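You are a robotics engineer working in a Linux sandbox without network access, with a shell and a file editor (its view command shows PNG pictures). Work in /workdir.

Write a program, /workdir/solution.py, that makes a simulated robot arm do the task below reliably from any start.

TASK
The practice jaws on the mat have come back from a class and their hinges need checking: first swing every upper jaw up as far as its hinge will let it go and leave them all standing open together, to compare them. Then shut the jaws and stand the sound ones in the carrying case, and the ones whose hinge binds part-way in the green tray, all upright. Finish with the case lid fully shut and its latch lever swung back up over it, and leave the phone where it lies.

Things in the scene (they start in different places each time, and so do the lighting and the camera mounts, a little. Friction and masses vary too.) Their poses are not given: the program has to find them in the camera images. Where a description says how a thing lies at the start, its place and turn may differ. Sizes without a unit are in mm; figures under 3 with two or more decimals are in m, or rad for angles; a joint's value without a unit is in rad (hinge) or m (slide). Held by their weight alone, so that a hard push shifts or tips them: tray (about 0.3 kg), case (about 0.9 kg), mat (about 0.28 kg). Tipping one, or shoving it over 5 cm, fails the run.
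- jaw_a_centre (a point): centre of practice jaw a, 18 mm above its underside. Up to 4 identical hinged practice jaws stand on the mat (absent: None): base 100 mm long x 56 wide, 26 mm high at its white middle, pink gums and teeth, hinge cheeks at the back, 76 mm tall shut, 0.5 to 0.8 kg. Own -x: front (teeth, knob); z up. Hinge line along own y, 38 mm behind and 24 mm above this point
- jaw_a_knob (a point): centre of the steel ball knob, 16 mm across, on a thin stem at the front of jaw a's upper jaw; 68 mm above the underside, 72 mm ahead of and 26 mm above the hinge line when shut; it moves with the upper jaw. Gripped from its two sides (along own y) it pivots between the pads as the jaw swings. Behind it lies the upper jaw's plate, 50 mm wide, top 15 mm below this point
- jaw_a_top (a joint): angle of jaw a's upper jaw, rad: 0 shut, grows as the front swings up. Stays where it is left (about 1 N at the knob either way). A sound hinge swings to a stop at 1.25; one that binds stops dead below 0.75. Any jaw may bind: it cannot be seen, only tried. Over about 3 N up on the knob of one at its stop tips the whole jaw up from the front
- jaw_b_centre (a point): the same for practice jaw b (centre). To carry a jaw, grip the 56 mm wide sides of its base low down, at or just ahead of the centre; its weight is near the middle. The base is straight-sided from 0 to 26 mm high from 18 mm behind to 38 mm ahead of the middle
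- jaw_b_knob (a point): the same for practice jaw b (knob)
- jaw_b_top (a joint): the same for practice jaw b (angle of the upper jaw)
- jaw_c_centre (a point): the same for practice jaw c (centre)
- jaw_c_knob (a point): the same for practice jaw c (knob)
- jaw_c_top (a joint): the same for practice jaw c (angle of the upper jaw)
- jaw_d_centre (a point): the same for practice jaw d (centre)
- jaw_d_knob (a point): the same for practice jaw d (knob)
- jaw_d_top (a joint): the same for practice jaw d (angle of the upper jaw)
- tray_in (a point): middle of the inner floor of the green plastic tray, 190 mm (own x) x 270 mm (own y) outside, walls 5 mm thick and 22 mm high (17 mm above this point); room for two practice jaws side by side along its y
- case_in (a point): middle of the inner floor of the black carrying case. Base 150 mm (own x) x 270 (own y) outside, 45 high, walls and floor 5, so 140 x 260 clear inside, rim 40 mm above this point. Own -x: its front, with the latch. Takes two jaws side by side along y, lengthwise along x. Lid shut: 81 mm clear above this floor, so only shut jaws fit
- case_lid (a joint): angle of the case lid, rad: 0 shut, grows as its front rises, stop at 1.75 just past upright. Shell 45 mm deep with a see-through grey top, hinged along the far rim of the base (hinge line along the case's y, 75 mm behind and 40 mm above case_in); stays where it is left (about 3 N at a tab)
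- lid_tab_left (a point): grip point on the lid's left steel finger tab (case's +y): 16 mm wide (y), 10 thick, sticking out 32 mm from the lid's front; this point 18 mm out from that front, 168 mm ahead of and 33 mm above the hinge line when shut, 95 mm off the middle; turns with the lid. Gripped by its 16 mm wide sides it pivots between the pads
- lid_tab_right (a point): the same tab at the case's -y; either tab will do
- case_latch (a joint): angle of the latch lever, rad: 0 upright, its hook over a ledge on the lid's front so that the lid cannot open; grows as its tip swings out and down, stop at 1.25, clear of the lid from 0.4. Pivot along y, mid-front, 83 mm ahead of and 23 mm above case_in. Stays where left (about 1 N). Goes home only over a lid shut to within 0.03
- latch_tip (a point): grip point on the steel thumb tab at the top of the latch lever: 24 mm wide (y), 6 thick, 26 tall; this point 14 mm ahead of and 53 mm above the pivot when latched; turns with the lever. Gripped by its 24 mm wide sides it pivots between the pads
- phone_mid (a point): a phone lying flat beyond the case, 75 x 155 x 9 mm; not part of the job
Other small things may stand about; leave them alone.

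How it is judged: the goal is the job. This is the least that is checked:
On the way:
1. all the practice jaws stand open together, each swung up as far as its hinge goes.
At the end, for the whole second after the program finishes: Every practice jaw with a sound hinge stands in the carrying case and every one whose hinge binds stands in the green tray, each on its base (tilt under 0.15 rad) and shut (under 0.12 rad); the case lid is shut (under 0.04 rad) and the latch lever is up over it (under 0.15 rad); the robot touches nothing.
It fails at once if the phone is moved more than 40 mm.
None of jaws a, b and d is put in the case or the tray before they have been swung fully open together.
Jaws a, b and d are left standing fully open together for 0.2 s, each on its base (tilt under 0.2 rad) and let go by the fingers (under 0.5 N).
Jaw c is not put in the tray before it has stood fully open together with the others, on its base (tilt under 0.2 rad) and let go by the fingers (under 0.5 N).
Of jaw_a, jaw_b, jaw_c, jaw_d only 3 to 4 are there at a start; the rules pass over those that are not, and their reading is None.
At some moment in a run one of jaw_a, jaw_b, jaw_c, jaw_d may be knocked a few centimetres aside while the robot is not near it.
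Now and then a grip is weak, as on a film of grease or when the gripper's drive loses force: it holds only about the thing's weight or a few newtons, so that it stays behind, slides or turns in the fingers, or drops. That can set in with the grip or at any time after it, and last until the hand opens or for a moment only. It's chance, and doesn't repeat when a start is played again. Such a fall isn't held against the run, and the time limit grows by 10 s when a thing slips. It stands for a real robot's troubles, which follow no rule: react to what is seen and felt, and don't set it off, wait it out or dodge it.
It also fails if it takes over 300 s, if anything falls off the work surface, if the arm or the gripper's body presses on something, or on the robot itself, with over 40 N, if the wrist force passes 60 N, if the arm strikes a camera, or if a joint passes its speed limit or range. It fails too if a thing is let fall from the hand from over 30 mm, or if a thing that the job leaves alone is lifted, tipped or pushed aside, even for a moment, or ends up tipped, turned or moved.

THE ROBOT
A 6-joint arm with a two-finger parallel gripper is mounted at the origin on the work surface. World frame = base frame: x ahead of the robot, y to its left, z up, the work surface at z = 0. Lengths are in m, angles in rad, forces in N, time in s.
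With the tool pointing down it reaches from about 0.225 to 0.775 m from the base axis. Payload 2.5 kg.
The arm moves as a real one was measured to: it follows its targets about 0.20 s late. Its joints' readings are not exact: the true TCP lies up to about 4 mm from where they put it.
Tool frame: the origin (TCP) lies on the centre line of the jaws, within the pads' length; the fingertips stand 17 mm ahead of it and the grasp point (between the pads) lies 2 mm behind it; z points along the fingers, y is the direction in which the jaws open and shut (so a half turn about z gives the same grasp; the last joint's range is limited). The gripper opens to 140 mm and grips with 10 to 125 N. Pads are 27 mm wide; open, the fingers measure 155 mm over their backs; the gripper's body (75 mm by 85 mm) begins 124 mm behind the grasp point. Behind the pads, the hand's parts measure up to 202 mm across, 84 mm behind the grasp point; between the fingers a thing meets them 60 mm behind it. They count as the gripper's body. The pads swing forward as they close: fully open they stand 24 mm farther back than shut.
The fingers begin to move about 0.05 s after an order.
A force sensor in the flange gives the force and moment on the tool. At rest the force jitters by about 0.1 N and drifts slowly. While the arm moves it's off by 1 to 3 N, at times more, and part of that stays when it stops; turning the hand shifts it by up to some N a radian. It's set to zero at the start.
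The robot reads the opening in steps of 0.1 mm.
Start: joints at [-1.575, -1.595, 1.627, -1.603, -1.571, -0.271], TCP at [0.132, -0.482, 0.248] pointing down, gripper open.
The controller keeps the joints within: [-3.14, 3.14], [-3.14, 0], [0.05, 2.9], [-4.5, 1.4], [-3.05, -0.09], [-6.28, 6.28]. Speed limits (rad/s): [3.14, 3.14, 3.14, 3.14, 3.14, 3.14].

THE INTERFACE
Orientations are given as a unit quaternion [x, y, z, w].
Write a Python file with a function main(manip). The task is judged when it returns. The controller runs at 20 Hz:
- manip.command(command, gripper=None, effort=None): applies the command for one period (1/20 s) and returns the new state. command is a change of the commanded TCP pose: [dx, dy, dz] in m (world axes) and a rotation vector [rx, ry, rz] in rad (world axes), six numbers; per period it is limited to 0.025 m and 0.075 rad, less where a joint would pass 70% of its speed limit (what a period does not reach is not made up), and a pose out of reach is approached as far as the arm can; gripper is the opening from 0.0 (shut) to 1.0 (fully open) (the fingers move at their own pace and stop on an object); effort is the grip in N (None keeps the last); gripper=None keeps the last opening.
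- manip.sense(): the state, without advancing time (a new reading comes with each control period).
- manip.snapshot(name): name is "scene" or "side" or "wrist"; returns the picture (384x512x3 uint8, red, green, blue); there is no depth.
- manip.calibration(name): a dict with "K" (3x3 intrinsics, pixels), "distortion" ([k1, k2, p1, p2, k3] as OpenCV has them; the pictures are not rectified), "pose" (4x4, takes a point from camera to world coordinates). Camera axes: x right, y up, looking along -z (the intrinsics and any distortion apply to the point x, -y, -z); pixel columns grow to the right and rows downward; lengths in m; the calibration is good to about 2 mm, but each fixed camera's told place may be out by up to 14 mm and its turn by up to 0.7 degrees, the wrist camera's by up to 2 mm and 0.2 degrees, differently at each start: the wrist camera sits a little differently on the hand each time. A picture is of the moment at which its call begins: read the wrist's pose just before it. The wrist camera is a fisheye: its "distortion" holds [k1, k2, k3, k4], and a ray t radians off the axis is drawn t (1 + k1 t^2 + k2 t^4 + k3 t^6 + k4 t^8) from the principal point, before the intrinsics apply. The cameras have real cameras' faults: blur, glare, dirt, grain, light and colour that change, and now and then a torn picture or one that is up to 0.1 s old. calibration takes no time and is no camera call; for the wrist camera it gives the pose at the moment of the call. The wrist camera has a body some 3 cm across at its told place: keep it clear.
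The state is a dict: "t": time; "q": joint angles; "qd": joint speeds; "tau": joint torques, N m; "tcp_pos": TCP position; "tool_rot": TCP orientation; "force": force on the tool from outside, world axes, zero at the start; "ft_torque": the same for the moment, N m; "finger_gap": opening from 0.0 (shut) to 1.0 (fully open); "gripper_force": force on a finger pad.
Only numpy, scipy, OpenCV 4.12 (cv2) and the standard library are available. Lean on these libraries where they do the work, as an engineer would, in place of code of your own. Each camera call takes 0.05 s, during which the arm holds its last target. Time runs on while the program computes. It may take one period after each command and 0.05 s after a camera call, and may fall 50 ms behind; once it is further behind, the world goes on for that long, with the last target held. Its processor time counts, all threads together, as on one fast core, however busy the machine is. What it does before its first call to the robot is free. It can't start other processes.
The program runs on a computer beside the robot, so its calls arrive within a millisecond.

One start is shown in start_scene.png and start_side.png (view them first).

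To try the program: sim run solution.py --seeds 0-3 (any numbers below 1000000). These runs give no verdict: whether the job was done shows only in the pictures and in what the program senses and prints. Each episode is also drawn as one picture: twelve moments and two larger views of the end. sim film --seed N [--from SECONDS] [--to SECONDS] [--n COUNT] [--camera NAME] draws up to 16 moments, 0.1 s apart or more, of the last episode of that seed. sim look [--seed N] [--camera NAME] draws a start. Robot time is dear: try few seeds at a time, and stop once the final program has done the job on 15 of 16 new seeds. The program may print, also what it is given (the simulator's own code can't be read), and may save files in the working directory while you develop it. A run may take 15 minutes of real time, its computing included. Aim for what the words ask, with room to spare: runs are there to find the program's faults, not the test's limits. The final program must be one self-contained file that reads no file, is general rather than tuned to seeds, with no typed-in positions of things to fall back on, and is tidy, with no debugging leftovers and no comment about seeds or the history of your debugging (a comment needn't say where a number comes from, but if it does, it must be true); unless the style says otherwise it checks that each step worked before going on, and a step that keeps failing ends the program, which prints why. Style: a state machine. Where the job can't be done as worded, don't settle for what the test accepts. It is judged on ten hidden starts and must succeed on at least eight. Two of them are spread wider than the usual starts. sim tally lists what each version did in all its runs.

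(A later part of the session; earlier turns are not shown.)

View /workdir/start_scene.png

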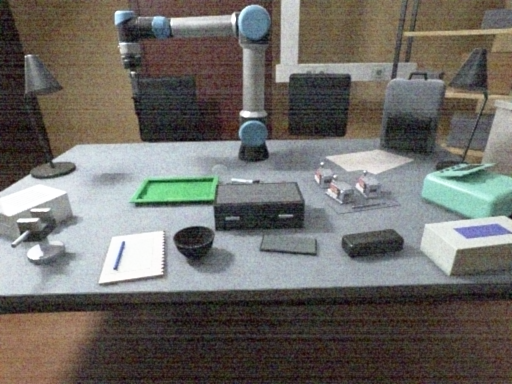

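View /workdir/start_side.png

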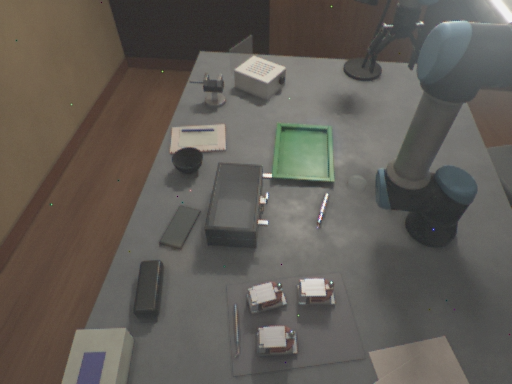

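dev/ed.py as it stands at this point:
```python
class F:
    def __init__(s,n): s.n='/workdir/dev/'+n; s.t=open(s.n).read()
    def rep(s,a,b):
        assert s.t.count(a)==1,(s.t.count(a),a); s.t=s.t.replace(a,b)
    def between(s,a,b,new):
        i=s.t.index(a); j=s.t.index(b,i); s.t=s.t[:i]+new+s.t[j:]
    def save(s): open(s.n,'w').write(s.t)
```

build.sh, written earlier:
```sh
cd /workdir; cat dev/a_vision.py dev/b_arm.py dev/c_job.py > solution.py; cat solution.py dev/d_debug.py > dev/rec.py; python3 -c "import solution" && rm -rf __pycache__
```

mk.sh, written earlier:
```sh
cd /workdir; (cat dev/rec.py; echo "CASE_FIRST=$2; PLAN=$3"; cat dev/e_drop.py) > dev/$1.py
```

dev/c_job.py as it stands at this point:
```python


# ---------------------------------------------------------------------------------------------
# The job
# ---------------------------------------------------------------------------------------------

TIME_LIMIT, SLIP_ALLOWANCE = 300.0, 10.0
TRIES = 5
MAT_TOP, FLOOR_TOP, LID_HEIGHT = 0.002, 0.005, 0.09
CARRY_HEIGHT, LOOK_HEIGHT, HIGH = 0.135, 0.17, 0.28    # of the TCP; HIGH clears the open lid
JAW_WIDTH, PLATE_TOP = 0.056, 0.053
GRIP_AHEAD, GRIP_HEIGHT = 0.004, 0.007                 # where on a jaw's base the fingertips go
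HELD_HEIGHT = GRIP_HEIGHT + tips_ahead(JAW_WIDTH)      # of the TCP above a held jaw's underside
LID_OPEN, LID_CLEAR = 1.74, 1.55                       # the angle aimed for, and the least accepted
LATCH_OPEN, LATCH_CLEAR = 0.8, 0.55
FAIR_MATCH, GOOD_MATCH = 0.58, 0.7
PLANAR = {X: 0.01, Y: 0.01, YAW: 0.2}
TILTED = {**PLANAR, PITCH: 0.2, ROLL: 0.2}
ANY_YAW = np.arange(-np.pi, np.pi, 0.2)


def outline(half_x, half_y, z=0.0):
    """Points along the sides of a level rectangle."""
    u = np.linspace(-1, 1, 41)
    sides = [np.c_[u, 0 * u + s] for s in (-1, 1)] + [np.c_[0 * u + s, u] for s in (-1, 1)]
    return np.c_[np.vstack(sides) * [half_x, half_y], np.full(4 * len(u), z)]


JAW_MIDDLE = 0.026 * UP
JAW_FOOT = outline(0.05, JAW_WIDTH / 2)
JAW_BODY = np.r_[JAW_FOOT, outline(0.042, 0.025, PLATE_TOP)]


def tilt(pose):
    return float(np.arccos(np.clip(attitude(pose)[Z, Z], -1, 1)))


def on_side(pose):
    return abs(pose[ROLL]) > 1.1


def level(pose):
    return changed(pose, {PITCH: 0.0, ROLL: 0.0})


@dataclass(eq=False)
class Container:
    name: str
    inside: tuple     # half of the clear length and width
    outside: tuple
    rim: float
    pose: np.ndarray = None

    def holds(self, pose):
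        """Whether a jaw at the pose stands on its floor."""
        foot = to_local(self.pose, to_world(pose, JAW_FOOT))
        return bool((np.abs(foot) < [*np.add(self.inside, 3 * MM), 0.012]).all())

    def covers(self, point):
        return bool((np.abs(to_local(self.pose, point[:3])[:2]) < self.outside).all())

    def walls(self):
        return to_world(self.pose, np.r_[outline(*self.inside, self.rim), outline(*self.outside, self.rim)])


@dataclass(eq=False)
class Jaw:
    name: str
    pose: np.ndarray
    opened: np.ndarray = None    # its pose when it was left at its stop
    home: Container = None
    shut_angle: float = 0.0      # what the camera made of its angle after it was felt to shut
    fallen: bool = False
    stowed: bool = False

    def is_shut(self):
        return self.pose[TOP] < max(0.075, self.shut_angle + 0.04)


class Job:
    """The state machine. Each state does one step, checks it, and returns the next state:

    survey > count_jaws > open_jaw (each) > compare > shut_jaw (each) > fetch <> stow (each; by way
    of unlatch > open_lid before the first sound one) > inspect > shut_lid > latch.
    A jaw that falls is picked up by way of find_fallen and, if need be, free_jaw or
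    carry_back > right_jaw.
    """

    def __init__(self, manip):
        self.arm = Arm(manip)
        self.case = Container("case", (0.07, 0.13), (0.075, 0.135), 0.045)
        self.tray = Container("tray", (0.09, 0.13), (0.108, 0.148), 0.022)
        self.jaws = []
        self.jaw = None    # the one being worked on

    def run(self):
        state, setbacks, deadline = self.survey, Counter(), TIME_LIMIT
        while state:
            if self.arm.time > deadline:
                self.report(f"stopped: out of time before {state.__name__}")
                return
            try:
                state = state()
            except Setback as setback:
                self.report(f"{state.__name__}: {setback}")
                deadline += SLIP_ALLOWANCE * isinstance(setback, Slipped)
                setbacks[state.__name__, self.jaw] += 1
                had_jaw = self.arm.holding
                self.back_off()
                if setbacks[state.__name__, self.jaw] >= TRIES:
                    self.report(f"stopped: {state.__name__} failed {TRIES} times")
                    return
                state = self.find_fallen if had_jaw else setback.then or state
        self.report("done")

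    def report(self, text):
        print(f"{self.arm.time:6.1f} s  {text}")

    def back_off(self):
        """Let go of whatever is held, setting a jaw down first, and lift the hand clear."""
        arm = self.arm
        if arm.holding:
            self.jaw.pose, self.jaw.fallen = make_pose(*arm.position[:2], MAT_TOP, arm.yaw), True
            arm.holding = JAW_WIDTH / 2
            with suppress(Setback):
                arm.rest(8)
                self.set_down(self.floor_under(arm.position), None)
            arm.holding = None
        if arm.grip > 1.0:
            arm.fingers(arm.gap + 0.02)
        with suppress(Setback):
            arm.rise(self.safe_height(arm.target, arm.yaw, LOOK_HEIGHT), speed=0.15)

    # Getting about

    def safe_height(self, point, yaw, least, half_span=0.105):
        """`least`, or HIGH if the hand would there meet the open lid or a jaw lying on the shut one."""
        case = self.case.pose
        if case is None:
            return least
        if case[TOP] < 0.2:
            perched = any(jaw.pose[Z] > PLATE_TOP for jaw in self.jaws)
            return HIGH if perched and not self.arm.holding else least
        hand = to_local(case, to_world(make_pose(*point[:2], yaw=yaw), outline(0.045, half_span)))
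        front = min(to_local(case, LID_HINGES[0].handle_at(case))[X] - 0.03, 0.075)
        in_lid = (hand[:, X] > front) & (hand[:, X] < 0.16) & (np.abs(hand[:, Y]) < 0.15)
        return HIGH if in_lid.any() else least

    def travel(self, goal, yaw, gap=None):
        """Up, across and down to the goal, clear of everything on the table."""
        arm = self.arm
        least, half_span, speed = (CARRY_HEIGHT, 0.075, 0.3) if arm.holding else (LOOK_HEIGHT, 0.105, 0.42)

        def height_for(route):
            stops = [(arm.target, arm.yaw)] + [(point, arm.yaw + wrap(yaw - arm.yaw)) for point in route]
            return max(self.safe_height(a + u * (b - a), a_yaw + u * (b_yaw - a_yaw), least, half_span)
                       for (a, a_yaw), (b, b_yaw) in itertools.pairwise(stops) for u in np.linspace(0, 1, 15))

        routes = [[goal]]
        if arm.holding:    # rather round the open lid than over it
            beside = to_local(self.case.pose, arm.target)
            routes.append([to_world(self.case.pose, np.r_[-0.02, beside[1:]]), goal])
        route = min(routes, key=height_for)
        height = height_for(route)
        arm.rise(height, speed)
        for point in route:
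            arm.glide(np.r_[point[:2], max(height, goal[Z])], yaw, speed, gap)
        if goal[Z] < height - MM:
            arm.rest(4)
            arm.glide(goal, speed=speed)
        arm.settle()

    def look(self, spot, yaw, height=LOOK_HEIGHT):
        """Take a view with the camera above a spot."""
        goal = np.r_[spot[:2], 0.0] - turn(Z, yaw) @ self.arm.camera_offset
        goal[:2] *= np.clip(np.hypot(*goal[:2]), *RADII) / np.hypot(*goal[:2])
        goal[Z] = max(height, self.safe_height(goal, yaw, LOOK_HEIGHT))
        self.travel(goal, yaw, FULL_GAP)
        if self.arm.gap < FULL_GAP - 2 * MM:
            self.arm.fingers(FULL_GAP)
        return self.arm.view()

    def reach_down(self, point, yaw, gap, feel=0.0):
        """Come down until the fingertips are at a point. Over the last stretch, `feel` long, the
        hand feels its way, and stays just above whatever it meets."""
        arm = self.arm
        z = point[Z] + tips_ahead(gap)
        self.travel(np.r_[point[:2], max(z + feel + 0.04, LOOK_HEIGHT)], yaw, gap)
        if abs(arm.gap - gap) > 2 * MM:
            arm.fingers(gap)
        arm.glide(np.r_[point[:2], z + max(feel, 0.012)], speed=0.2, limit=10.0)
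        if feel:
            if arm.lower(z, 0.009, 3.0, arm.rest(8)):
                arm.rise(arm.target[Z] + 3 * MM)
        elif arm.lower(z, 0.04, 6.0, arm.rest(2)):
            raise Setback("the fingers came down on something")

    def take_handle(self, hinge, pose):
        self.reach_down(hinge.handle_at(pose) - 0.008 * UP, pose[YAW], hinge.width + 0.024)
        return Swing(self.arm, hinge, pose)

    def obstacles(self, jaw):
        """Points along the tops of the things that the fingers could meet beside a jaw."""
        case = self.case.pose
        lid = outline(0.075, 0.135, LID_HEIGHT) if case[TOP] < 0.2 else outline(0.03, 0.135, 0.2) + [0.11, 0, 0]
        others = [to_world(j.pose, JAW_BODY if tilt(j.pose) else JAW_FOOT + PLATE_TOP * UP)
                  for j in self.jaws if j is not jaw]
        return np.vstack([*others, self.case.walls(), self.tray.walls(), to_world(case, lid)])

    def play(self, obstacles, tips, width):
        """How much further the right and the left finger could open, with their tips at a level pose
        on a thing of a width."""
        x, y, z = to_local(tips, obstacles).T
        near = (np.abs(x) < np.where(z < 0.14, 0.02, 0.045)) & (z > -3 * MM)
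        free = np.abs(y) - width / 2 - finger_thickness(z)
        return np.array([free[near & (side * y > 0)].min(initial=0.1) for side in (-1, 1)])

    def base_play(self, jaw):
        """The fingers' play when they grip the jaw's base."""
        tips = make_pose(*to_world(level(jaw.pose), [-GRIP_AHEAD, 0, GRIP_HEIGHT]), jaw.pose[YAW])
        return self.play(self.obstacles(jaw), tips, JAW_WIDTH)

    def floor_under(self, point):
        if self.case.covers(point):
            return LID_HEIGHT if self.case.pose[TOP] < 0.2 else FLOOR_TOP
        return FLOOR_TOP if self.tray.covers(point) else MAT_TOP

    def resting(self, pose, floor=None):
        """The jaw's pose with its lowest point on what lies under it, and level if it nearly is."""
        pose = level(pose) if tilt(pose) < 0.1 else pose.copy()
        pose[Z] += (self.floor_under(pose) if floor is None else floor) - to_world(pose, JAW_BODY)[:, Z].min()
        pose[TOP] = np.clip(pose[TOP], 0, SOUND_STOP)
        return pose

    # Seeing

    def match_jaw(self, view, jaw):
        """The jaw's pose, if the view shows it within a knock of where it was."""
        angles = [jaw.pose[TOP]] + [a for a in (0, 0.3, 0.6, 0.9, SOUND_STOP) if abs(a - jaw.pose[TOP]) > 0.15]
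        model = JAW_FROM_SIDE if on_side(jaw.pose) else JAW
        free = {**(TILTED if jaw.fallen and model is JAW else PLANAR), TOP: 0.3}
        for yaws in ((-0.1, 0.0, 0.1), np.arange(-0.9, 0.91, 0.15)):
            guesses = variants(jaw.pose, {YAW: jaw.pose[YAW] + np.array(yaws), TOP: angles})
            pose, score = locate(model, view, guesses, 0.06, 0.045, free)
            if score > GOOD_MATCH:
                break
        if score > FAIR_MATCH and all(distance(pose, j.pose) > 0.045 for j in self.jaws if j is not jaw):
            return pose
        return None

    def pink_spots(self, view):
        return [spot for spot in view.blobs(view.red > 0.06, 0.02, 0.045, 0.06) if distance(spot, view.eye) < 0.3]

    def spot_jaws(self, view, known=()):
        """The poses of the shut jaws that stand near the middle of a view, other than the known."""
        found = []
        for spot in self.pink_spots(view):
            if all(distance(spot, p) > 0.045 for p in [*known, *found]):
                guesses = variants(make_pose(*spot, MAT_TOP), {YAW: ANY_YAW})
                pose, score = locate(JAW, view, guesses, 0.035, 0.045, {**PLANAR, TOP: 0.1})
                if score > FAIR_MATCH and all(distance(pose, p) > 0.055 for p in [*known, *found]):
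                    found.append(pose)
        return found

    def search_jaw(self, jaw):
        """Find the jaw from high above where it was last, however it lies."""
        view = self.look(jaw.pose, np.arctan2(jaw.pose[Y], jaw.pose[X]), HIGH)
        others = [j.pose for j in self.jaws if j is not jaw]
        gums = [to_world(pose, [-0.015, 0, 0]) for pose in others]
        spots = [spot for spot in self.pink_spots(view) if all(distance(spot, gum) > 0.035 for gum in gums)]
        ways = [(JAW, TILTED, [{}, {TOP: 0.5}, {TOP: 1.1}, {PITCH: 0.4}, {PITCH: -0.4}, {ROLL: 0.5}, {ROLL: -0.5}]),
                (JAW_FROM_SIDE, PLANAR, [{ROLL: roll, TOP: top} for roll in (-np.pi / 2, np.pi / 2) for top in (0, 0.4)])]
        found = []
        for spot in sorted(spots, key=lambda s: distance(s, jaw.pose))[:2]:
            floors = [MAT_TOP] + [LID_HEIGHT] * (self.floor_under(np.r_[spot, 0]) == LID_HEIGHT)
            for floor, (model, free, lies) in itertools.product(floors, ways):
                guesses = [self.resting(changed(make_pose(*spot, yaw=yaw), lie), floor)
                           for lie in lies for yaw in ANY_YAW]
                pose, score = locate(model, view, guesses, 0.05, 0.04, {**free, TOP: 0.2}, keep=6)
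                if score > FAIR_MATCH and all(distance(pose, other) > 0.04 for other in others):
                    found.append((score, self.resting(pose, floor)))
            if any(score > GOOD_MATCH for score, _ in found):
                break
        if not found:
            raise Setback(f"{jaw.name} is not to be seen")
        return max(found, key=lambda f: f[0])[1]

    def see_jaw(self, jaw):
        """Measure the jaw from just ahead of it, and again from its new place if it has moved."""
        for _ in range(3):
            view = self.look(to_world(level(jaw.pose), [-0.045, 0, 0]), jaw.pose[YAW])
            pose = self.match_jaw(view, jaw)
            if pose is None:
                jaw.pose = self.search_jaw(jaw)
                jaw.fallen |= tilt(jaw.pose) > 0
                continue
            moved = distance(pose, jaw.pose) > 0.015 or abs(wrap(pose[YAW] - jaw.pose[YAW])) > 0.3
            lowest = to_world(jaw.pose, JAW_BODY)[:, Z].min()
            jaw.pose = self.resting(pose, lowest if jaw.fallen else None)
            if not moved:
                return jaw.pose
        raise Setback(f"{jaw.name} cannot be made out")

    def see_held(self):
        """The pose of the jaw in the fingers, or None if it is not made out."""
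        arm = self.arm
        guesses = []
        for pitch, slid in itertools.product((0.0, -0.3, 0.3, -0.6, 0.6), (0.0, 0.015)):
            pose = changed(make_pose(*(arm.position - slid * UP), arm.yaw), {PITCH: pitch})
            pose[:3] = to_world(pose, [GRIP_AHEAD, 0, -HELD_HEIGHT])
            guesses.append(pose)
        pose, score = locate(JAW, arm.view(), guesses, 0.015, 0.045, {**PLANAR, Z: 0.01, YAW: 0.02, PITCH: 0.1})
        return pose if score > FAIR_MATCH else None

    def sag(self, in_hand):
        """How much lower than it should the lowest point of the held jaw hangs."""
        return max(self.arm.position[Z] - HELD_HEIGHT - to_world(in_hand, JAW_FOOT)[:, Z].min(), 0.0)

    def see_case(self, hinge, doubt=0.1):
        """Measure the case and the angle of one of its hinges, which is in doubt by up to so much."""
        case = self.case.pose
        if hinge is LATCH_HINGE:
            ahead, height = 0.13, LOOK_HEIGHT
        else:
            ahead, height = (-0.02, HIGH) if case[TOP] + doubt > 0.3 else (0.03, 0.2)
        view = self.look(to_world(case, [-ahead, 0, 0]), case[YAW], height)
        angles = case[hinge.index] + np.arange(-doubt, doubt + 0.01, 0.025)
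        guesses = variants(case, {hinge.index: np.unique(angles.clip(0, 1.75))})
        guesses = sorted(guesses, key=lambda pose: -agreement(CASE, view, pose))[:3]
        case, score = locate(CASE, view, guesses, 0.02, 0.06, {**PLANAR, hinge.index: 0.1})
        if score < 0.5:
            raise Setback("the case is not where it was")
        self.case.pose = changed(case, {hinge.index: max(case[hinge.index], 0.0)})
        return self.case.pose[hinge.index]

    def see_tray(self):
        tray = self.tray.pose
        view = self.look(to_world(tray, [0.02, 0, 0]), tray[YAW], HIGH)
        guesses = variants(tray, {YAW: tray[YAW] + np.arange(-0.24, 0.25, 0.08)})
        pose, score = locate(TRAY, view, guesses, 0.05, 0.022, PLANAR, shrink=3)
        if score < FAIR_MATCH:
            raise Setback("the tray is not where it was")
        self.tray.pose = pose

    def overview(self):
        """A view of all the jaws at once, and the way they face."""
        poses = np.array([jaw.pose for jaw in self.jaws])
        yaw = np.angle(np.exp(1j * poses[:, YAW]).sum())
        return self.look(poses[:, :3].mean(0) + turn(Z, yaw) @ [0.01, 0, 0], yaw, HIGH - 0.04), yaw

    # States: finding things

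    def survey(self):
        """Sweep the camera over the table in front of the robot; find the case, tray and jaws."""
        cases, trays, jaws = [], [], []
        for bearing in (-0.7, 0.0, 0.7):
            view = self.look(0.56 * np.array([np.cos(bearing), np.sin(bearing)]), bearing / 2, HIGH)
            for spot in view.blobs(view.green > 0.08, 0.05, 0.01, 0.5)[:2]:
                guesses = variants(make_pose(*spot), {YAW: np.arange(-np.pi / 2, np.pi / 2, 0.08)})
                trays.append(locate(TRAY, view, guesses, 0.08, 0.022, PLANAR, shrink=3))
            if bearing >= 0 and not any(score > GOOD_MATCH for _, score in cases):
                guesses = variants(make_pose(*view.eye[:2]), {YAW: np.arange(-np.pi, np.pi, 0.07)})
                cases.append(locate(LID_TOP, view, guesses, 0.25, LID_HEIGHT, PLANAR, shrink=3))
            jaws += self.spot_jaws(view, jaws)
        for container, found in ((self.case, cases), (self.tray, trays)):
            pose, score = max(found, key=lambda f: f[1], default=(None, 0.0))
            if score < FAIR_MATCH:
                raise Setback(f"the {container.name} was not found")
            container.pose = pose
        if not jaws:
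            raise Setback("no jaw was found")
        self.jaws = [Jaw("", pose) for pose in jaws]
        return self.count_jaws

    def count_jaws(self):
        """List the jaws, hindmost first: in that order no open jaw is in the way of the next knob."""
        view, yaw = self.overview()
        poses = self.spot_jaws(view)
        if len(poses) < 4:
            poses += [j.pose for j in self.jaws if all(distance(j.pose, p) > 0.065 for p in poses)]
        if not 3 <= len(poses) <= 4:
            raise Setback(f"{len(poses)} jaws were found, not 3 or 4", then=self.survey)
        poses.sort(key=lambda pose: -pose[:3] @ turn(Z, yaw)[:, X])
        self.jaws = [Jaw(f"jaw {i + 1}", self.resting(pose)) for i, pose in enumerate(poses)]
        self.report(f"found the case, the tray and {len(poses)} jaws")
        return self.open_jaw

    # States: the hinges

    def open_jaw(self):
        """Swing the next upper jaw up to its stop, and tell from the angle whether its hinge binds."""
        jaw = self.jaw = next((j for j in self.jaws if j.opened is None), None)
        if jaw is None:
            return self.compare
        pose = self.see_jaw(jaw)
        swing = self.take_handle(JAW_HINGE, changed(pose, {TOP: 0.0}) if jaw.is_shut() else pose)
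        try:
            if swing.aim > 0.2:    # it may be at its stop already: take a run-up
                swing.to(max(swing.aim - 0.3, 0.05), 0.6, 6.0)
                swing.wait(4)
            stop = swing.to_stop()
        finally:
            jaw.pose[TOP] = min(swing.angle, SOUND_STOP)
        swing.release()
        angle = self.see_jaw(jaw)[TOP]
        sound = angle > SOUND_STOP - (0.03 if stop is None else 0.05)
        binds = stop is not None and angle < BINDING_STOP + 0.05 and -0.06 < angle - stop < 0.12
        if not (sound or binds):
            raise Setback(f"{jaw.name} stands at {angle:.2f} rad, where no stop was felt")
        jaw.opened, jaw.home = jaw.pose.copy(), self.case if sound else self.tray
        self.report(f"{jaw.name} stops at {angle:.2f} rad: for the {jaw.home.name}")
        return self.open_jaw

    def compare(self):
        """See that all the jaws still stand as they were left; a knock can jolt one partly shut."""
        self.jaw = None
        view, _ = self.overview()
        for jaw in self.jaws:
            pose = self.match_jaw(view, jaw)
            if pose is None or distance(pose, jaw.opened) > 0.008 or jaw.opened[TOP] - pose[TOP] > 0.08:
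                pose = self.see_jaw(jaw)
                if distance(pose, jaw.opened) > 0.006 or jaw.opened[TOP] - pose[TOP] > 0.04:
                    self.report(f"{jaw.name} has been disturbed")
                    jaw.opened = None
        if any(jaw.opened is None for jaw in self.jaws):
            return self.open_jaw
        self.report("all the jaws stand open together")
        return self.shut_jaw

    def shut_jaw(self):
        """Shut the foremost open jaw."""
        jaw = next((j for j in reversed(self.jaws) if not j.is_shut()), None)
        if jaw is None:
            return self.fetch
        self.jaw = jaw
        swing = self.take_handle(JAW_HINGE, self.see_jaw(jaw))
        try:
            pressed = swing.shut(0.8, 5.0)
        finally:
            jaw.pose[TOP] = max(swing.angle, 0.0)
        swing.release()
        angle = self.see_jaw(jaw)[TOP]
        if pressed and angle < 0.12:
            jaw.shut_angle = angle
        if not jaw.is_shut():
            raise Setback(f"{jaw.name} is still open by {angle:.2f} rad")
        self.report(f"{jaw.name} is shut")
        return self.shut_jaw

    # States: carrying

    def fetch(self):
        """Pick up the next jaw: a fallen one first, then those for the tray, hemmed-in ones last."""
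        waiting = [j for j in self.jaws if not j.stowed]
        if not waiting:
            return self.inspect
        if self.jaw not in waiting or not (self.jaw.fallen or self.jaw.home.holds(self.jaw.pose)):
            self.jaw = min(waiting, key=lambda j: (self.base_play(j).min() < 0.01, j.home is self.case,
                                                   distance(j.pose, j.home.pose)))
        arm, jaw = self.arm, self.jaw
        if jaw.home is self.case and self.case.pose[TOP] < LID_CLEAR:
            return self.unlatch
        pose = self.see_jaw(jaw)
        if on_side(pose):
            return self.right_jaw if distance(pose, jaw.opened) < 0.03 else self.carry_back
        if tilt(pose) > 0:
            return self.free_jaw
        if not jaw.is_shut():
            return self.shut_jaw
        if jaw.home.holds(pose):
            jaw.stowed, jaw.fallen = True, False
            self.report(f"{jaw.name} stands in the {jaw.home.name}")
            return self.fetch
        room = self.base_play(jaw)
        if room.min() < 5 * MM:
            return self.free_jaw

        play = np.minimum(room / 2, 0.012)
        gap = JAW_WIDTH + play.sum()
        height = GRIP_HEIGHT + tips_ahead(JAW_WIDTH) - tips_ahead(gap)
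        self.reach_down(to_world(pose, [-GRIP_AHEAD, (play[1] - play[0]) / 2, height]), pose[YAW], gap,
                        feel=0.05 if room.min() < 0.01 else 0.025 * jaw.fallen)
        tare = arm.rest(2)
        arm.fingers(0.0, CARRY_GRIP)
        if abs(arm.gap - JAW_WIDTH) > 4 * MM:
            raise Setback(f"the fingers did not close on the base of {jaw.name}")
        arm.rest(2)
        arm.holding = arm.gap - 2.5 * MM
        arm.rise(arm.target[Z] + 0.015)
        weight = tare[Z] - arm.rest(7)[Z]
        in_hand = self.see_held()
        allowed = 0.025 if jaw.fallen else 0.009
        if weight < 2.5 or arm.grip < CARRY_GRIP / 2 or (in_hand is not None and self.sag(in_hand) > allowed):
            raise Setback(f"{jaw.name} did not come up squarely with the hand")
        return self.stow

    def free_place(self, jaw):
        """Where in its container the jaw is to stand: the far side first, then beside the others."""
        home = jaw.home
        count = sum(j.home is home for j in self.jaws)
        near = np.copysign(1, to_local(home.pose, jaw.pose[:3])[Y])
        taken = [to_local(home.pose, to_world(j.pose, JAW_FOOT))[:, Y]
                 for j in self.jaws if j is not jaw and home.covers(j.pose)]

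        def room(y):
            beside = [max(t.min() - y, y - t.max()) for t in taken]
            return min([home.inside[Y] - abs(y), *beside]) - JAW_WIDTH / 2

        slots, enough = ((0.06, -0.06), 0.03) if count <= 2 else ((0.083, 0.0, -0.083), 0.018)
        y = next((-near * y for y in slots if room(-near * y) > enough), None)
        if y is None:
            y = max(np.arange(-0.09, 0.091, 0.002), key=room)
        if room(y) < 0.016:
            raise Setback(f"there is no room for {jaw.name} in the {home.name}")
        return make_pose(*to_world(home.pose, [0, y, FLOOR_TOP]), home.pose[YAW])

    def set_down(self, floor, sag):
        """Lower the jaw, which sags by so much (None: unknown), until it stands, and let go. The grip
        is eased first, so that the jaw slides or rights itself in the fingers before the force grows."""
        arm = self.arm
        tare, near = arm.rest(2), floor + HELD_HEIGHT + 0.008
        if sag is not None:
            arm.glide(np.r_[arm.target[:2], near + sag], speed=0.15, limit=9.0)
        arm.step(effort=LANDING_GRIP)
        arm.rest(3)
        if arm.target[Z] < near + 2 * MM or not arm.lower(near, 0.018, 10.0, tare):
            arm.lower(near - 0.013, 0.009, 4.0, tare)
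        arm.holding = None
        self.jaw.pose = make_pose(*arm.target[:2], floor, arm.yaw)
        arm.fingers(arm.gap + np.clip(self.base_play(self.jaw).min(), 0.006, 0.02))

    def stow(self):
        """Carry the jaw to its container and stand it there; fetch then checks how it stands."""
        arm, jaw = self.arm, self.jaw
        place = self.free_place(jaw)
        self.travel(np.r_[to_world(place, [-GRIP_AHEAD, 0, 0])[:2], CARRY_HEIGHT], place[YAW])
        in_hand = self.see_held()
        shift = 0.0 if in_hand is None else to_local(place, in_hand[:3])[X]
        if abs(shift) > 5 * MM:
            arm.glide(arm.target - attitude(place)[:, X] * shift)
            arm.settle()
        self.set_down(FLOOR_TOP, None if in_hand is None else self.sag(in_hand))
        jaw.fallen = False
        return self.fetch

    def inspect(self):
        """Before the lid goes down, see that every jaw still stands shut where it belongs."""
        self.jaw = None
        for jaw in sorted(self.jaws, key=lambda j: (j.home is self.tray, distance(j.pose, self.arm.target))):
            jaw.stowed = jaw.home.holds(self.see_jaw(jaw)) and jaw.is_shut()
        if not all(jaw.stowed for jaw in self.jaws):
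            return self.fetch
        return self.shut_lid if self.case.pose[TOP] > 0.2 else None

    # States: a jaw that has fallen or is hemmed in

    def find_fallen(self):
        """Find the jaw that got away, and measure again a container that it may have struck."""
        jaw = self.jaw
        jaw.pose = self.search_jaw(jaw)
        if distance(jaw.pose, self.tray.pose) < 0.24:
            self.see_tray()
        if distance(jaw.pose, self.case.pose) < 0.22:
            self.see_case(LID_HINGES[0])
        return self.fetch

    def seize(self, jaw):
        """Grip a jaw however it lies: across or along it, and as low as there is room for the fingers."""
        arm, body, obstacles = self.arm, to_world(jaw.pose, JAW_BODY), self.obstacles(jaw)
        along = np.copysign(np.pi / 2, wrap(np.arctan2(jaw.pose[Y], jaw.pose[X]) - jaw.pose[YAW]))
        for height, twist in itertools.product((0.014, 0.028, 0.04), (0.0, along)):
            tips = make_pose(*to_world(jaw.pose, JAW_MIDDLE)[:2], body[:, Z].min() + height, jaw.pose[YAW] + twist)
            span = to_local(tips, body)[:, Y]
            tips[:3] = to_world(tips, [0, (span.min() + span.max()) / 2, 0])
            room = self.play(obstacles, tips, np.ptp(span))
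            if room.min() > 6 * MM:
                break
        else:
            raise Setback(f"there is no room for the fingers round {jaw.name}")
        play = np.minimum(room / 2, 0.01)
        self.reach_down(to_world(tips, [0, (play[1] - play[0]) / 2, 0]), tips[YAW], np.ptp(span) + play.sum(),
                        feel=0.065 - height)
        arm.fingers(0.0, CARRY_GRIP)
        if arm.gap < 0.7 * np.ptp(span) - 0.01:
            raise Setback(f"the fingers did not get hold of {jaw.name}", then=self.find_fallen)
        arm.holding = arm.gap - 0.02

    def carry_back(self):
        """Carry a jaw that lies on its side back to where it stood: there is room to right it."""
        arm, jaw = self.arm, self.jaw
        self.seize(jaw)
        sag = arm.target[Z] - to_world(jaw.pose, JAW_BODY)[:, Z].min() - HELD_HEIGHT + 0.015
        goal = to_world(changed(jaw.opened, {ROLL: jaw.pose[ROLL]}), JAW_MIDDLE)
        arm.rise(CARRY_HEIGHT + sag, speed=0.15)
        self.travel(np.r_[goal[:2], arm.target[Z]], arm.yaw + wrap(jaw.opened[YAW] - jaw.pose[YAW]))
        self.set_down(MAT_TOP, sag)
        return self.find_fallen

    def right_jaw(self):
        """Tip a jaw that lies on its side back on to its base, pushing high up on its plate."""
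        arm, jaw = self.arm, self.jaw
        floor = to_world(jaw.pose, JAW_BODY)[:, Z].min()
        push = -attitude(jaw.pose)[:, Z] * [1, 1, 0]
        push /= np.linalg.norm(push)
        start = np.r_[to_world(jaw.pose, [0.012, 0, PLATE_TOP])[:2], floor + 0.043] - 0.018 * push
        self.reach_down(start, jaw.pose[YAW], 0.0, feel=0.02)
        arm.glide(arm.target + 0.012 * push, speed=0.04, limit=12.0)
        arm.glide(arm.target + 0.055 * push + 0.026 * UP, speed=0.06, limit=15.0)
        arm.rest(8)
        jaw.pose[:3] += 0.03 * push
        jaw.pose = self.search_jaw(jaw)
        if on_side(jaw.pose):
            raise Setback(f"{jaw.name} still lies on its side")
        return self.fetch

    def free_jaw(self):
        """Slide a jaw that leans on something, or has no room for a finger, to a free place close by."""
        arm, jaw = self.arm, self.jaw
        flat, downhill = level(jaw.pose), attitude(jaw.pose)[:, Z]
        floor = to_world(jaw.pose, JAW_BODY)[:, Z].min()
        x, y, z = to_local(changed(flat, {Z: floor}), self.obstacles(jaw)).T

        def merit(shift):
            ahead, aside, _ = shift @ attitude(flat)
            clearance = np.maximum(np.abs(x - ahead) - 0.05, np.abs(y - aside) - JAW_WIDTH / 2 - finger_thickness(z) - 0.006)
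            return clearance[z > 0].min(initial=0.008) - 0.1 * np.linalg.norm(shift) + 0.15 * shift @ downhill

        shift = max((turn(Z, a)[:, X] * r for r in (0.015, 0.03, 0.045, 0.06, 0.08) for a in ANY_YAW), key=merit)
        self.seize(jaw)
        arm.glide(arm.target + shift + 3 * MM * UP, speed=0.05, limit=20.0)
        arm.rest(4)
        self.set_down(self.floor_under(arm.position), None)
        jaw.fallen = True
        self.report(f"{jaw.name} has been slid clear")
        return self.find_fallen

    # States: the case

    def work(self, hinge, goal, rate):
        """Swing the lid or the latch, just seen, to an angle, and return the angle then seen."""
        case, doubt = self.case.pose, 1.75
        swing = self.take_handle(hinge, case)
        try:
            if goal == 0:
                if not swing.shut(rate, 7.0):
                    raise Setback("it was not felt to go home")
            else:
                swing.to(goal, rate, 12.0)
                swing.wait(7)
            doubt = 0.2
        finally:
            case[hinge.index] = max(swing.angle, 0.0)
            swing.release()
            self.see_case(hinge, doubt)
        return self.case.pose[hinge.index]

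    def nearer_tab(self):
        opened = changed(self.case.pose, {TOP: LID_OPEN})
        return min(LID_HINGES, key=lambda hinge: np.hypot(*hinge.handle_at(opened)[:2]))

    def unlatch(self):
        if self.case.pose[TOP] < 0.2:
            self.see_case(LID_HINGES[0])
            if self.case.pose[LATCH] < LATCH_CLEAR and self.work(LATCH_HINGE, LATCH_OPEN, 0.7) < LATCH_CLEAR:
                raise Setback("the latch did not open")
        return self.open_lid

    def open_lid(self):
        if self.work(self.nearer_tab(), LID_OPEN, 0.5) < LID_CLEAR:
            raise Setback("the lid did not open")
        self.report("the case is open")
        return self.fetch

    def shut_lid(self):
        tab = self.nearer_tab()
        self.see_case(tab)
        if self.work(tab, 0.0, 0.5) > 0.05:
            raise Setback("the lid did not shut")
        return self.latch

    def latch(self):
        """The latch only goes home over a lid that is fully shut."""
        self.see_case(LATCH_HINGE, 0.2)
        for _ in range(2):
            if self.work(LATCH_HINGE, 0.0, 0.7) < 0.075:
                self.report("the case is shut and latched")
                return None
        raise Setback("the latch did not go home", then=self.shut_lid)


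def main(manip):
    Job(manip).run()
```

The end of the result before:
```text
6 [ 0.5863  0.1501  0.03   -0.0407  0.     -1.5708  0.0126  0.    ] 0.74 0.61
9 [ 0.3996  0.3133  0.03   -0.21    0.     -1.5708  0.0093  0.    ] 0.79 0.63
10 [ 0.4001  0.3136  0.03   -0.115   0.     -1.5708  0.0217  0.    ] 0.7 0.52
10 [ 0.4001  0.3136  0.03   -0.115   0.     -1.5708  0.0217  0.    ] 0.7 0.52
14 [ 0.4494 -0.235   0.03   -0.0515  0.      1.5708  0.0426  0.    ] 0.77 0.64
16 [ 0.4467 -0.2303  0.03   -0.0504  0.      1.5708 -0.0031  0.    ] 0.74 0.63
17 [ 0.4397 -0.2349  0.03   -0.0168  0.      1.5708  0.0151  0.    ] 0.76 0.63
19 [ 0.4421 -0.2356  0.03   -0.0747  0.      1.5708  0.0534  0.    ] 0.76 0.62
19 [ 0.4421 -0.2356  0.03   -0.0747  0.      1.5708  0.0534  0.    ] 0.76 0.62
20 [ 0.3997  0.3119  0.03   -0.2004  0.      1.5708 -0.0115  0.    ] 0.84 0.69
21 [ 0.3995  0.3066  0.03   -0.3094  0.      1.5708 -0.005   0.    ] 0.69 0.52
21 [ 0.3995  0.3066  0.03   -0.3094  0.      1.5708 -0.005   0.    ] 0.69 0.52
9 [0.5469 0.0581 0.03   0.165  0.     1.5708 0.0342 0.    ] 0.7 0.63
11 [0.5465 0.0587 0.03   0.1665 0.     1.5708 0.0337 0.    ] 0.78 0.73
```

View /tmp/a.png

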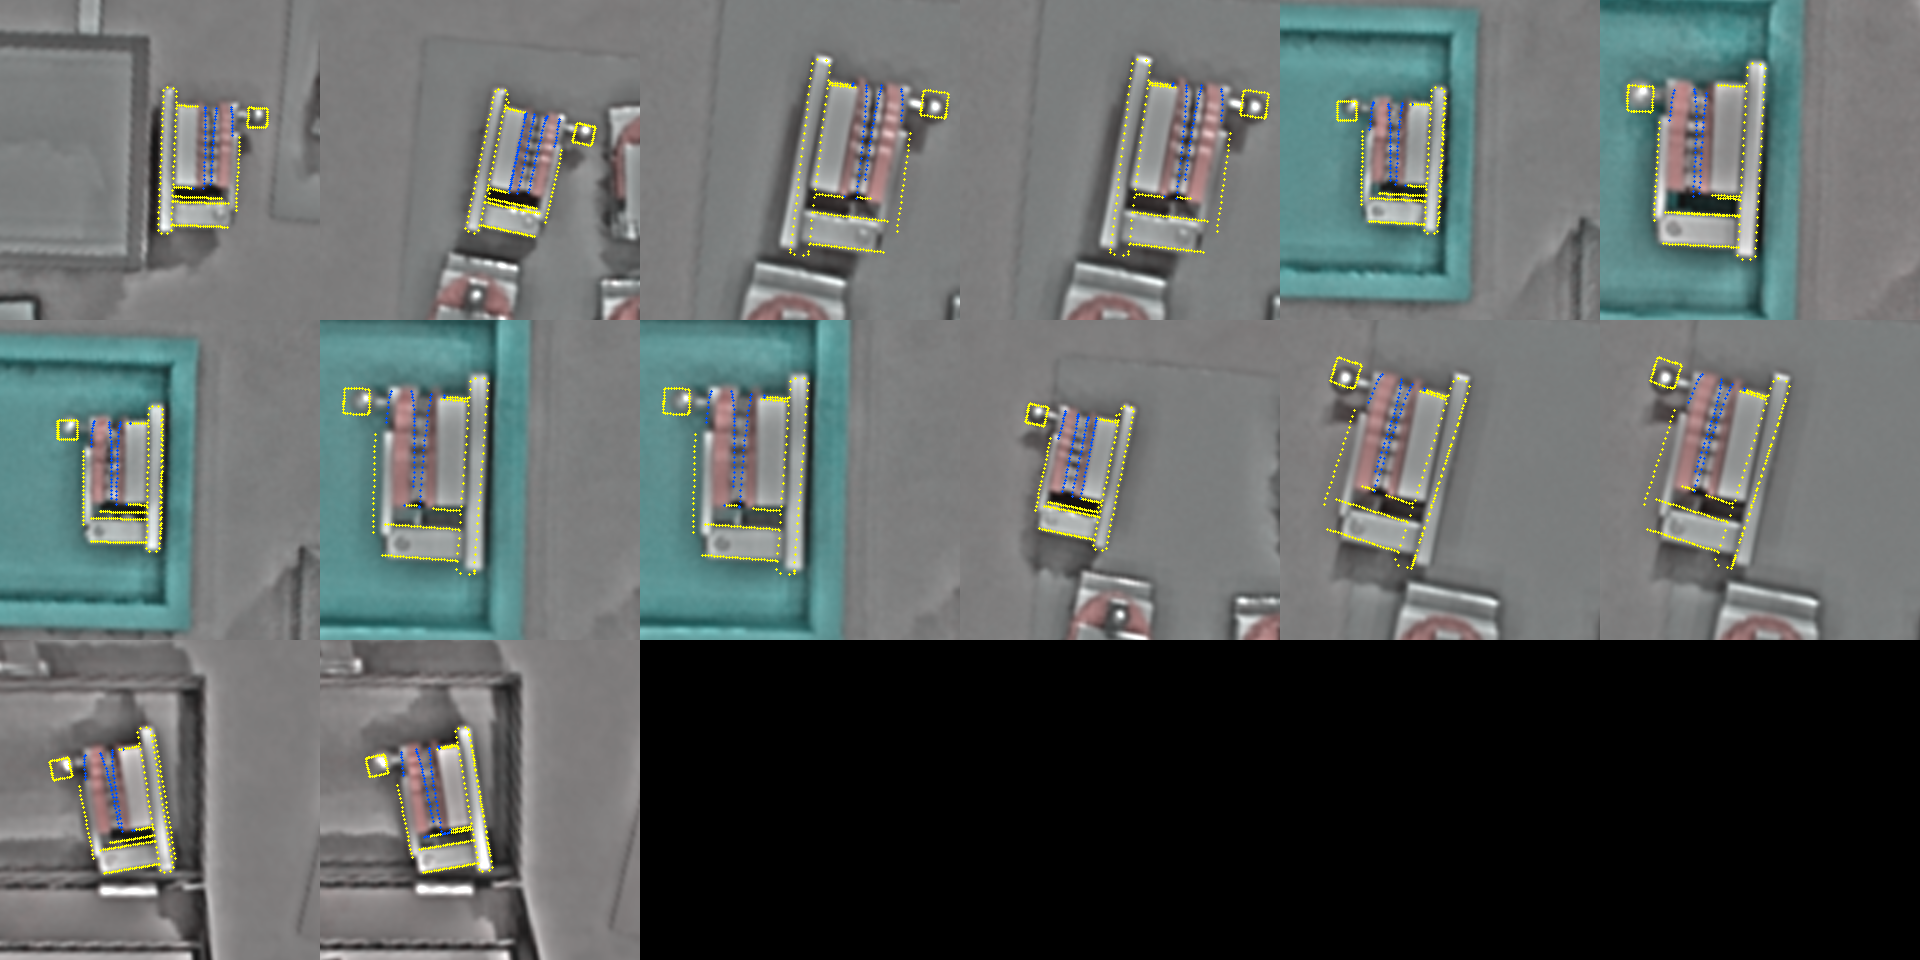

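```bash
cd /workdir; sh dev/mk.sh drop1 False "[('case',(0,0.175),0),('tray',(0,0.15),0),('tray',(0,0.11),0),('case',(-0.09,0.0),0),('case',(0,-0.15),0)]"
sh dev/mk.sh drop2 True "[('case',(0,0.125),0),('case',(-0.06,0.05),0),('case',(0,0.15),0),('case',(0,0.0),0.3)]"
sim run dev/drop1.py --seeds 1 > /tmp/o1 & sleep 2; sim run dev/drop2.py --seeds 22; wait; cat /tmp/o1
```

```text
seed 22: ran (152.43 s, 12.13 s of it while the program computed)
  peaks (forces smoothed over 0.04 s; joint_speed as a share of its limit): {'wrist_N': 18.72, 'joint_speed': 0.5}
  printed:
      10.5 s  found the case, the tray and 4 jaws
      28.4 s  the case is open
      35.2 s  STAGE case (0, 0.125)
      38.7 s  stow: the jaw slipped in the fingers
      43.0 s  FOUND [0.549 0.059 0.03  0.155 0.    1.571 0.037 0.   ]
      62.7 s  FOUND [ 0.431  0.27   0.03  -0.13   0.     1.571  0.     0.   ]
      85.1 s  STAGE case (-0.06, 0.05)
      88.9 s  stow: the jaw slipped in the fingers
      93.2 s  FOUND [0.495 0.006 0.015 0.001 0.234 0.045 0.179 0.   ]
     106.7 s  jaw 3 has been slid clear
     110.5 s  FOUND [0.513 0.004 0.002 0.018 0.    0.    0.147 0.   ]
     120.2 s  jaw 4 is shut
     127.6 s  jaw 3 is shut
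     134.4 s  jaw 3 is shut
     134.8 s  jaw 3 stands in the case
     141.0 s  STAGE case (0, 0.15)
     144.8 s  stow: the jaw slipped in the fingers
     149.4 s  FOUND [ 0.543  0.121  0.017  0.049  0.001 -0.546  0.056  0.   ]
     150.8 s  free_jaw: there is no room for the fingers round jaw 4
     150.8 s  free_jaw: there is no room for the fingers round jaw 4
     150.8 s  free_jaw: there is no room for the fingers round jaw 4
     150.8 s  free_jaw: there is no room for the fingers round jaw 4
     150.8 s  free_jaw: there is no room for the fingers round jaw 4
     150.8 s  stopped: free_jaw failed 5 times
    /workdir/data/r_0d2df9.pkl
seed 22 drawn, picture: /workdir/pics/film_24_22.png
1 run
seed 1: stopped at 300.01 s: out of time (300.01 s, 23.71 s of it while the program computed)
  peaks (forces smoothed over 0.04 s; joint_speed as a share of its limit): {'wrist_N': 36.61, 'joint_speed': 0.5}
  printed:
       9.8 s  found the case, the tray and 4 jaws
      15.6 s  STAGE case (0, 0.175)
      19.1 s  stow: the jaw slipped in the fingers
      23.3 s  FOUND [0.581 0.174 0.002 0.056 0.    0.    0.02  0.   ]
      36.4 s  free_jaw: the hand met something on its way
      43.9 s  FOUND [0.606 0.193 0.002 0.061 0.    0.    0.005 0.   ]
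      56.8 s  free_jaw: the hand met something on its way
      65.0 s  FOUND [0.623 0.205 0.002 0.059 0.    0.    0.01  0.   ]
      76.6 s  jaw 3 has been slid clear
      80.9 s  FOUND [0.628 0.217 0.002 0.057 0.    0.    0.017 0.   ]
      89.2 s  STAGE tray (0, 0.15)
      93.7 s  stow: the jaw slipped in the fingers
      97.9 s  FOUND [ 0.443 -0.172  0.03  -0.309  0.    -1.571  0.021  0.   ]
     117.9 s  FOUND [ 0.401  0.311  0.03  -0.222  0.    -1.571  0.     0.   ]
     127.7 s  right_jaw: the hand met something on its way
     147.3 s  STAGE tray (0, 0.11)
     152.1 s  stow: the jaw slipped in the fingers
     156.4 s  FOUND [ 0.447 -0.257  0.012 -0.069  0.016  0.334  0.     0.   ]
     169.7 s  jaw 3 has been slid clear
     174.9 s  FOUND [ 0.449 -0.287  0.002 -0.066  0.     0.     0.078  0.   ]
     176.3 s  jaw 3 stands in the tray
     184.7 s  STAGE case (-0.09, 0.0)
     189.2 s  stow: the jaw slipped in the fingers
     193.4 s  FOUND [ 0.404  0.003  0.017 -0.129 -0.305 -0.002  0.     0.   ]
     205.4 s  jaw 4 has been slid clear
     209.9 s  FOUND [ 0.398  0.001  0.022 -0.1   -0.405  0.004  0.12   0.   ]
     221.9 s  jaw 4 has been slid clear
     226.5 s  FOUND [ 0.368  0.002  0.002 -0.111  0.     0.     0.075  0.   ]
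     234.0 s  jaw 4 is shut
     241.0 s  STAGE case (0, -0.15)
     244.7 s  stow: the jaw slipped in the fingers
     250.5 s  FOUND [ 0.573 -0.154  0.03  -0.298  0.     1.571  0.     0.   ]
     273.2 s  FOUND [0.407 0.436 0.03  0.039 0.    1.571 0.    0.   ]
    /workdir/data/r_344127.pkl
seed 1 drawn, picture: /workdir/pics/film_23_1.png
1 run
```

```bash
cd /workdir; python3 - <<'E'
import sys;sys.path.insert(0,'dev')
from ed import F
f=F('c_job.py')
f.rep('''                had_jaw = self.arm.holding
''','''                astray = self.arm.holding or state in (self.carry_back, self.right_jaw, self.free_jaw)
''')
f.rep("self.find_fallen if had_jaw else","self.find_fallen if astray else")
f.rep('''of {jaw.name}", then=self.find_fallen)''','''of {jaw.name}")''')
f.rep('''            if score > GOOD_MATCH:
                break
''','''            if score > GOOD_MATCH:
                break
        if 0 < tilt(pose) < LEVEL:
            pose = fit(model, view, level(pose), {**PLANAR, TOP: 0.3})
''')
f.rep("level(pose) if tilt(pose) < 0.1 else","level(pose) if tilt(pose) < LEVEL else")
f.rep("FAIR_MATCH, GOOD_MATCH =","LEVEL = 0.1                                            # a jaw that seems to tilt less is taken to be level\nFAIR_MATCH, GOOD_MATCH =")
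f.rep('''        if self.jaw not in waiting or not (self.jaw.fallen or self.jaw.home.holds(self.jaw.pose)):
            self.jaw = min(waiting, key=lambda j: (self.base_play(j).min() < 0.01, j.home is self.case,
                                                   distance(j.pose, j.home.pose)))
''','''        self.jaw = min(waiting, key=lambda j: (not j.fallen, self.base_play(j).min() < 0.01,
                                               j.home is self.case, distance(j.pose, j.home.pose)))
''')
f.rep('''            jaw.stowed, jaw.fallen = True, False
            self.report(f"{jaw.name} stands in the {jaw.home.name}")
            return self.fetch
''','''            return self.check_stowed
''')
f.rep("stand it there; fetch then checks how it stands.","stand it there.")
f.between("        jaw.fallen = False\n        return self.fetch","    # States: a jaw that has",'''        return self.check_stowed

    def check_stowed(self):
        jaw = self.jaw
        if not (jaw.home.holds(self.see_jaw(jaw)) and jaw.is_shut()):
            raise Setback(f"{jaw.name} does not stand shut in the {jaw.home.name}", then=self.fetch)
        jaw.stowed, jaw.fallen = True, False
        self.report(f"{jaw.name} stands in the {jaw.home.name}")
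        return self.fetch

    def inspect(self):
        """See the jaws once more: those in the case before its lid goes down, the others at the end."""
        home = self.case if self.case.pose[TOP] > 0.2 else self.tray
        for jaw in sorted((j for j in self.jaws if j.home is home), key=lambda j: distance(j.pose, self.arm.target)):
            jaw.stowed = home.holds(self.see_jaw(jaw)) and jaw.is_shut()
            if not jaw.stowed:
                raise Setback(f"{jaw.name} no longer stands shut in the {home.name}", then=self.fetch)
        return self.shut_lid if home is self.case else None

''')
f.rep('''shut and latched")
                return None''','''shut and latched")
                return self.inspect''')
f.rep("(0.014, 0.028, 0.04), (0.0, along)","(0.014, 0.028, 0.04, 0.05), (0.0, along)")
f.rep('''        self.reach_down(to_world(tips, [0, (play[1] - play[0]) / 2, 0]), tips[YAW], np.ptp(span) + play.sum(),
                        feel=0.065 - height)
''','''        gap = np.ptp(span) + play.sum()
        forward = tips_ahead(0.8 * np.ptp(span)) - tips_ahead(gap)
        self.reach_down(to_world(tips, [0, (play[1] - play[0]) / 2, forward]), tips[YAW], gap, feel=0.065 - height)
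''')
f.rep('''        self.set_down(MAT_TOP, sag)
        return self.find_fallen
''','''        self.set_down(MAT_TOP, sag)
        jaw.pose = self.search_jaw(jaw)
        if on_side(jaw.pose) and distance(jaw.pose, jaw.opened) > 0.03:
            raise Setback(f"{jaw.name} is not back where it stood")
        return self.fetch
''')
f.rep('''        arm.glide(arm.target + shift + 3 * MM * UP, speed=0.05, limit=20.0)
''','''        arm.rise(arm.target[Z] + 0.008)
        arm.rest(4)
        arm.glide(arm.target + shift, speed=0.05, limit=20.0)
''')
f.rep('''        jaw.fallen = True
        self.report(f"{jaw.name} has been slid clear")
        return self.find_fallen
''','''        jaw.fallen = True
        self.find_fallen()
        if tilt(jaw.pose) > 0 or not (jaw.home.holds(jaw.pose) or self.base_play(jaw).min() >= LEAST_PLAY):
            raise Setback(f"{jaw.name} is not free yet")
        return self.fetch
''')
f.rep("Slide a jaw that leans","Move a jaw that leans")
f.rep("if room.min() < 5 * MM:","if room.min() < LEAST_PLAY:")
f.rep("if room.min() > 6 * MM:","if room.min() > LEAST_PLAY:")
f.rep("LID_OPEN, LID_CLEAR =","LEAST_PLAY = 0.005                                     # that a finger needs to go down beside a thing\nLID_OPEN, LID_CLEAR =")
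f.between("    survey > count_jaws",'    """\n\n    def __init__(self, manip):\n        self.arm = Arm','''    survey > count_jaws > open_jaw (each) > compare > shut_jaw (each)
      > fetch > stow > check_stowed (each; unlatch > open_lid come before the first sound one)
      > inspect > shut_lid > latch > inspect

    A jaw that gets away is taken up again by find_fallen and, if need be, by free_jaw or by
    carry_back > right_jaw. A state that fails raises a Setback; too many end the program.
''')
f.save()
E
sh dev/build.sh
cat > dev/f_slip.py <<'E'

# ---- staged handle slips and a weak lift ----
_n=[0];_si=Swing.__init__;_tk=Swing.tick
WHEN={1:14,3:38,7:12,10:12,12:35,14:40,16:14}
def _init(self,*a):
    _n[0]+=1;self.k=0;self.when=WHEN.get(_n[0]);_si(self,*a)
def _tick(self,*a):
    self.k+=1
    if self.k==self.when: print('STAGE slip',_n[0]);self.arm.step(gap=self.hinge.width+0.004)
    if self.when and self.k==self.when+16: self.arm.step(gap=0.0)
    _tk(self,*a)
Swing.__init__=_init;Swing.tick=_tick
_r=Arm.rise;_m=[0]
def _rise(self,z,speed=0.4):
    if self.holding and not _m[0]:
        _m[0]=1;print('STAGE stays behind');self.step(gap=0.058);self.rest(2);_r(self,z,speed);self.rest(4);self.step(gap=0.0);self.rest(3)
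    else: _r(self,z,speed)
Arm.rise=_rise
E
cat dev/rec.py dev/f_slip.py > dev/slip.py
sim run dev/slip.py --seeds 13 > /tmp/o1 & sleep 2; sim run dev/rec.py --seeds 30-32; wait; cat /tmp/o1
```

```text
seed 30: ran (165.56 s, 5.16 s of it while the program computed)
  peaks (forces smoothed over 0.04 s; joint_speed as a share of its limit): {'wrist_N': 24.49, 'joint_speed': 0.5}
  printed:
      12.2 s  found the case, the tray and 3 jaws
      22.8 s  jaw 1 stops at 0.61 rad: for the tray
      31.2 s  open_jaw: jaw 2 stands at 0.25 rad, where no stop was felt
      40.9 s  jaw 2 stops at 1.25 rad: for the case
      51.2 s  jaw 3 stops at 0.40 rad: for the tray
      52.7 s  all the jaws stand open together
      60.5 s  jaw 3 is shut
      68.5 s  jaw 2 is shut
      76.0 s  jaw 1 is shut
      90.7 s  jaw 3 stands in the tray
     108.5 s  jaw 1 stands in the tray
     125.5 s  the case is open
     139.7 s  jaw 2 stands in the case
     160.8 s  the case is shut and latched
     163.9 s  done
    /workdir/data/r_1d71b8.pkl
seed 31: ran (193.35 s, 7.05 s of it while the program computed)
  peaks (forces smoothed over 0.04 s; joint_speed as a share of its limit): {'wrist_N': 25.62, 'joint_speed': 0.5}
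  printed:
      11.1 s  found the case, the tray and 4 jaws
      22.2 s  jaw 1 stops at 1.24 rad: for the case
      30.9 s  jaw 2 stops at 0.41 rad: for the tray
      40.5 s  jaw 3 stops at 0.60 rad: for the tray
      51.9 s  jaw 4 stops at 1.24 rad: for the case
      53.3 s  all the jaws stand open together
      61.7 s  jaw 4 is shut
      69.2 s  jaw 3 is shut
      76.8 s  jaw 2 is shut
      84.9 s  jaw 1 is shut
     100.6 s  jaw 2 stands in the tray
     118.1 s  jaw 3 stands in the tray
     135.7 s  the case is open
     151.0 s  jaw 4 stands in the case
     165.8 s  jaw 1 stands in the case
     188.2 s  the case is shut and latched
     191.7 s  done
    /workdir/data/r_ab86e9.pkl
seed 32: ran (191.03 s, 6.43 s of it while the program computed)
  peaks (forces smoothed over 0.04 s; joint_speed as a share of its limit): {'wrist_N': 24.74, 'joint_speed': 0.5}
  printed:
      10.3 s  found the case, the tray and 4 jaws
      20.4 s  jaw 1 stops at 0.41 rad: for the tray
      29.8 s  jaw 2 stops at 0.62 rad: for the tray
      40.2 s  jaw 3 stops at 1.24 rad: for the case
      51.5 s  jaw 4 stops at 1.24 rad: for the case
      53.0 s  all the jaws stand open together
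      61.5 s  jaw 4 is shut
      69.6 s  jaw 3 is shut
      77.1 s  jaw 2 is shut
      84.7 s  jaw 1 is shut
      99.8 s  jaw 2 stands in the tray
     117.1 s  jaw 1 stands in the tray
     134.2 s  the case is open
     149.4 s  jaw 3 stands in the case
     164.2 s  jaw 4 stands in the case
     186.4 s  the case is shut and latched
     189.4 s  done
    /workdir/data/r_25e1fd.pkl
seed 30 drawn, picture: /workdir/pics/film_28_30.png
seed 31 drawn, picture: /workdir/pics/film_28_31.png
seed 32 drawn, picture: /workdir/pics/film_28_32.png
3 run
seed 13: ran (214.9 s, 7.55 s of it while the program computed)
  peaks (forces smoothed over 0.04 s; joint_speed as a share of its limit): {'wrist_N': 24.05, 'joint_speed': 0.5}
  printed:
      10.2 s  found the case, the tray and 3 jaws
    STAGE slip 1
      16.5 s  open_jaw: the handle slipped out of the fingers
      25.0 s  jaw 1 stops at 0.41 rad: for the tray
    STAGE slip 3
      32.2 s  open_jaw: the handle slipped out of the fingers
      41.1 s  jaw 2 stops at 0.62 rad: for the tray
      51.6 s  jaw 3 stops at 1.24 rad: for the case
      53.0 s  all the jaws stand open together
      62.5 s  jaw 3 is shut
    STAGE slip 7
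      70.4 s  shut_jaw: jaw 2 is still open by 0.32 rad
      76.8 s  jaw 2 is shut
      84.1 s  jaw 1 is shut
    STAGE stays behind
      90.0 s  fetch: jaw 2 did not come up squarely with the hand
     112.5 s  jaw 2 stands in the tray
     128.5 s  jaw 1 stands in the tray
    STAGE slip 10
     136.8 s  unlatch: the handle slipped out of the fingers
    STAGE slip 12
     151.8 s  open_lid: the handle slipped out of the fingers
     159.9 s  the case is open
     175.8 s  jaw 3 stands in the case
    STAGE slip 14
     186.7 s  shut_lid: the handle slipped out of the fingers
    STAGE slip 16
     203.1 s  latch: the handle slipped out of the fingers
     210.2 s  the case is shut and latched
     213.2 s  done
    /workdir/data/r_7a383e.pkl
seed 13 drawn, picture: /workdir/pics/film_25_13.png
1 run
```

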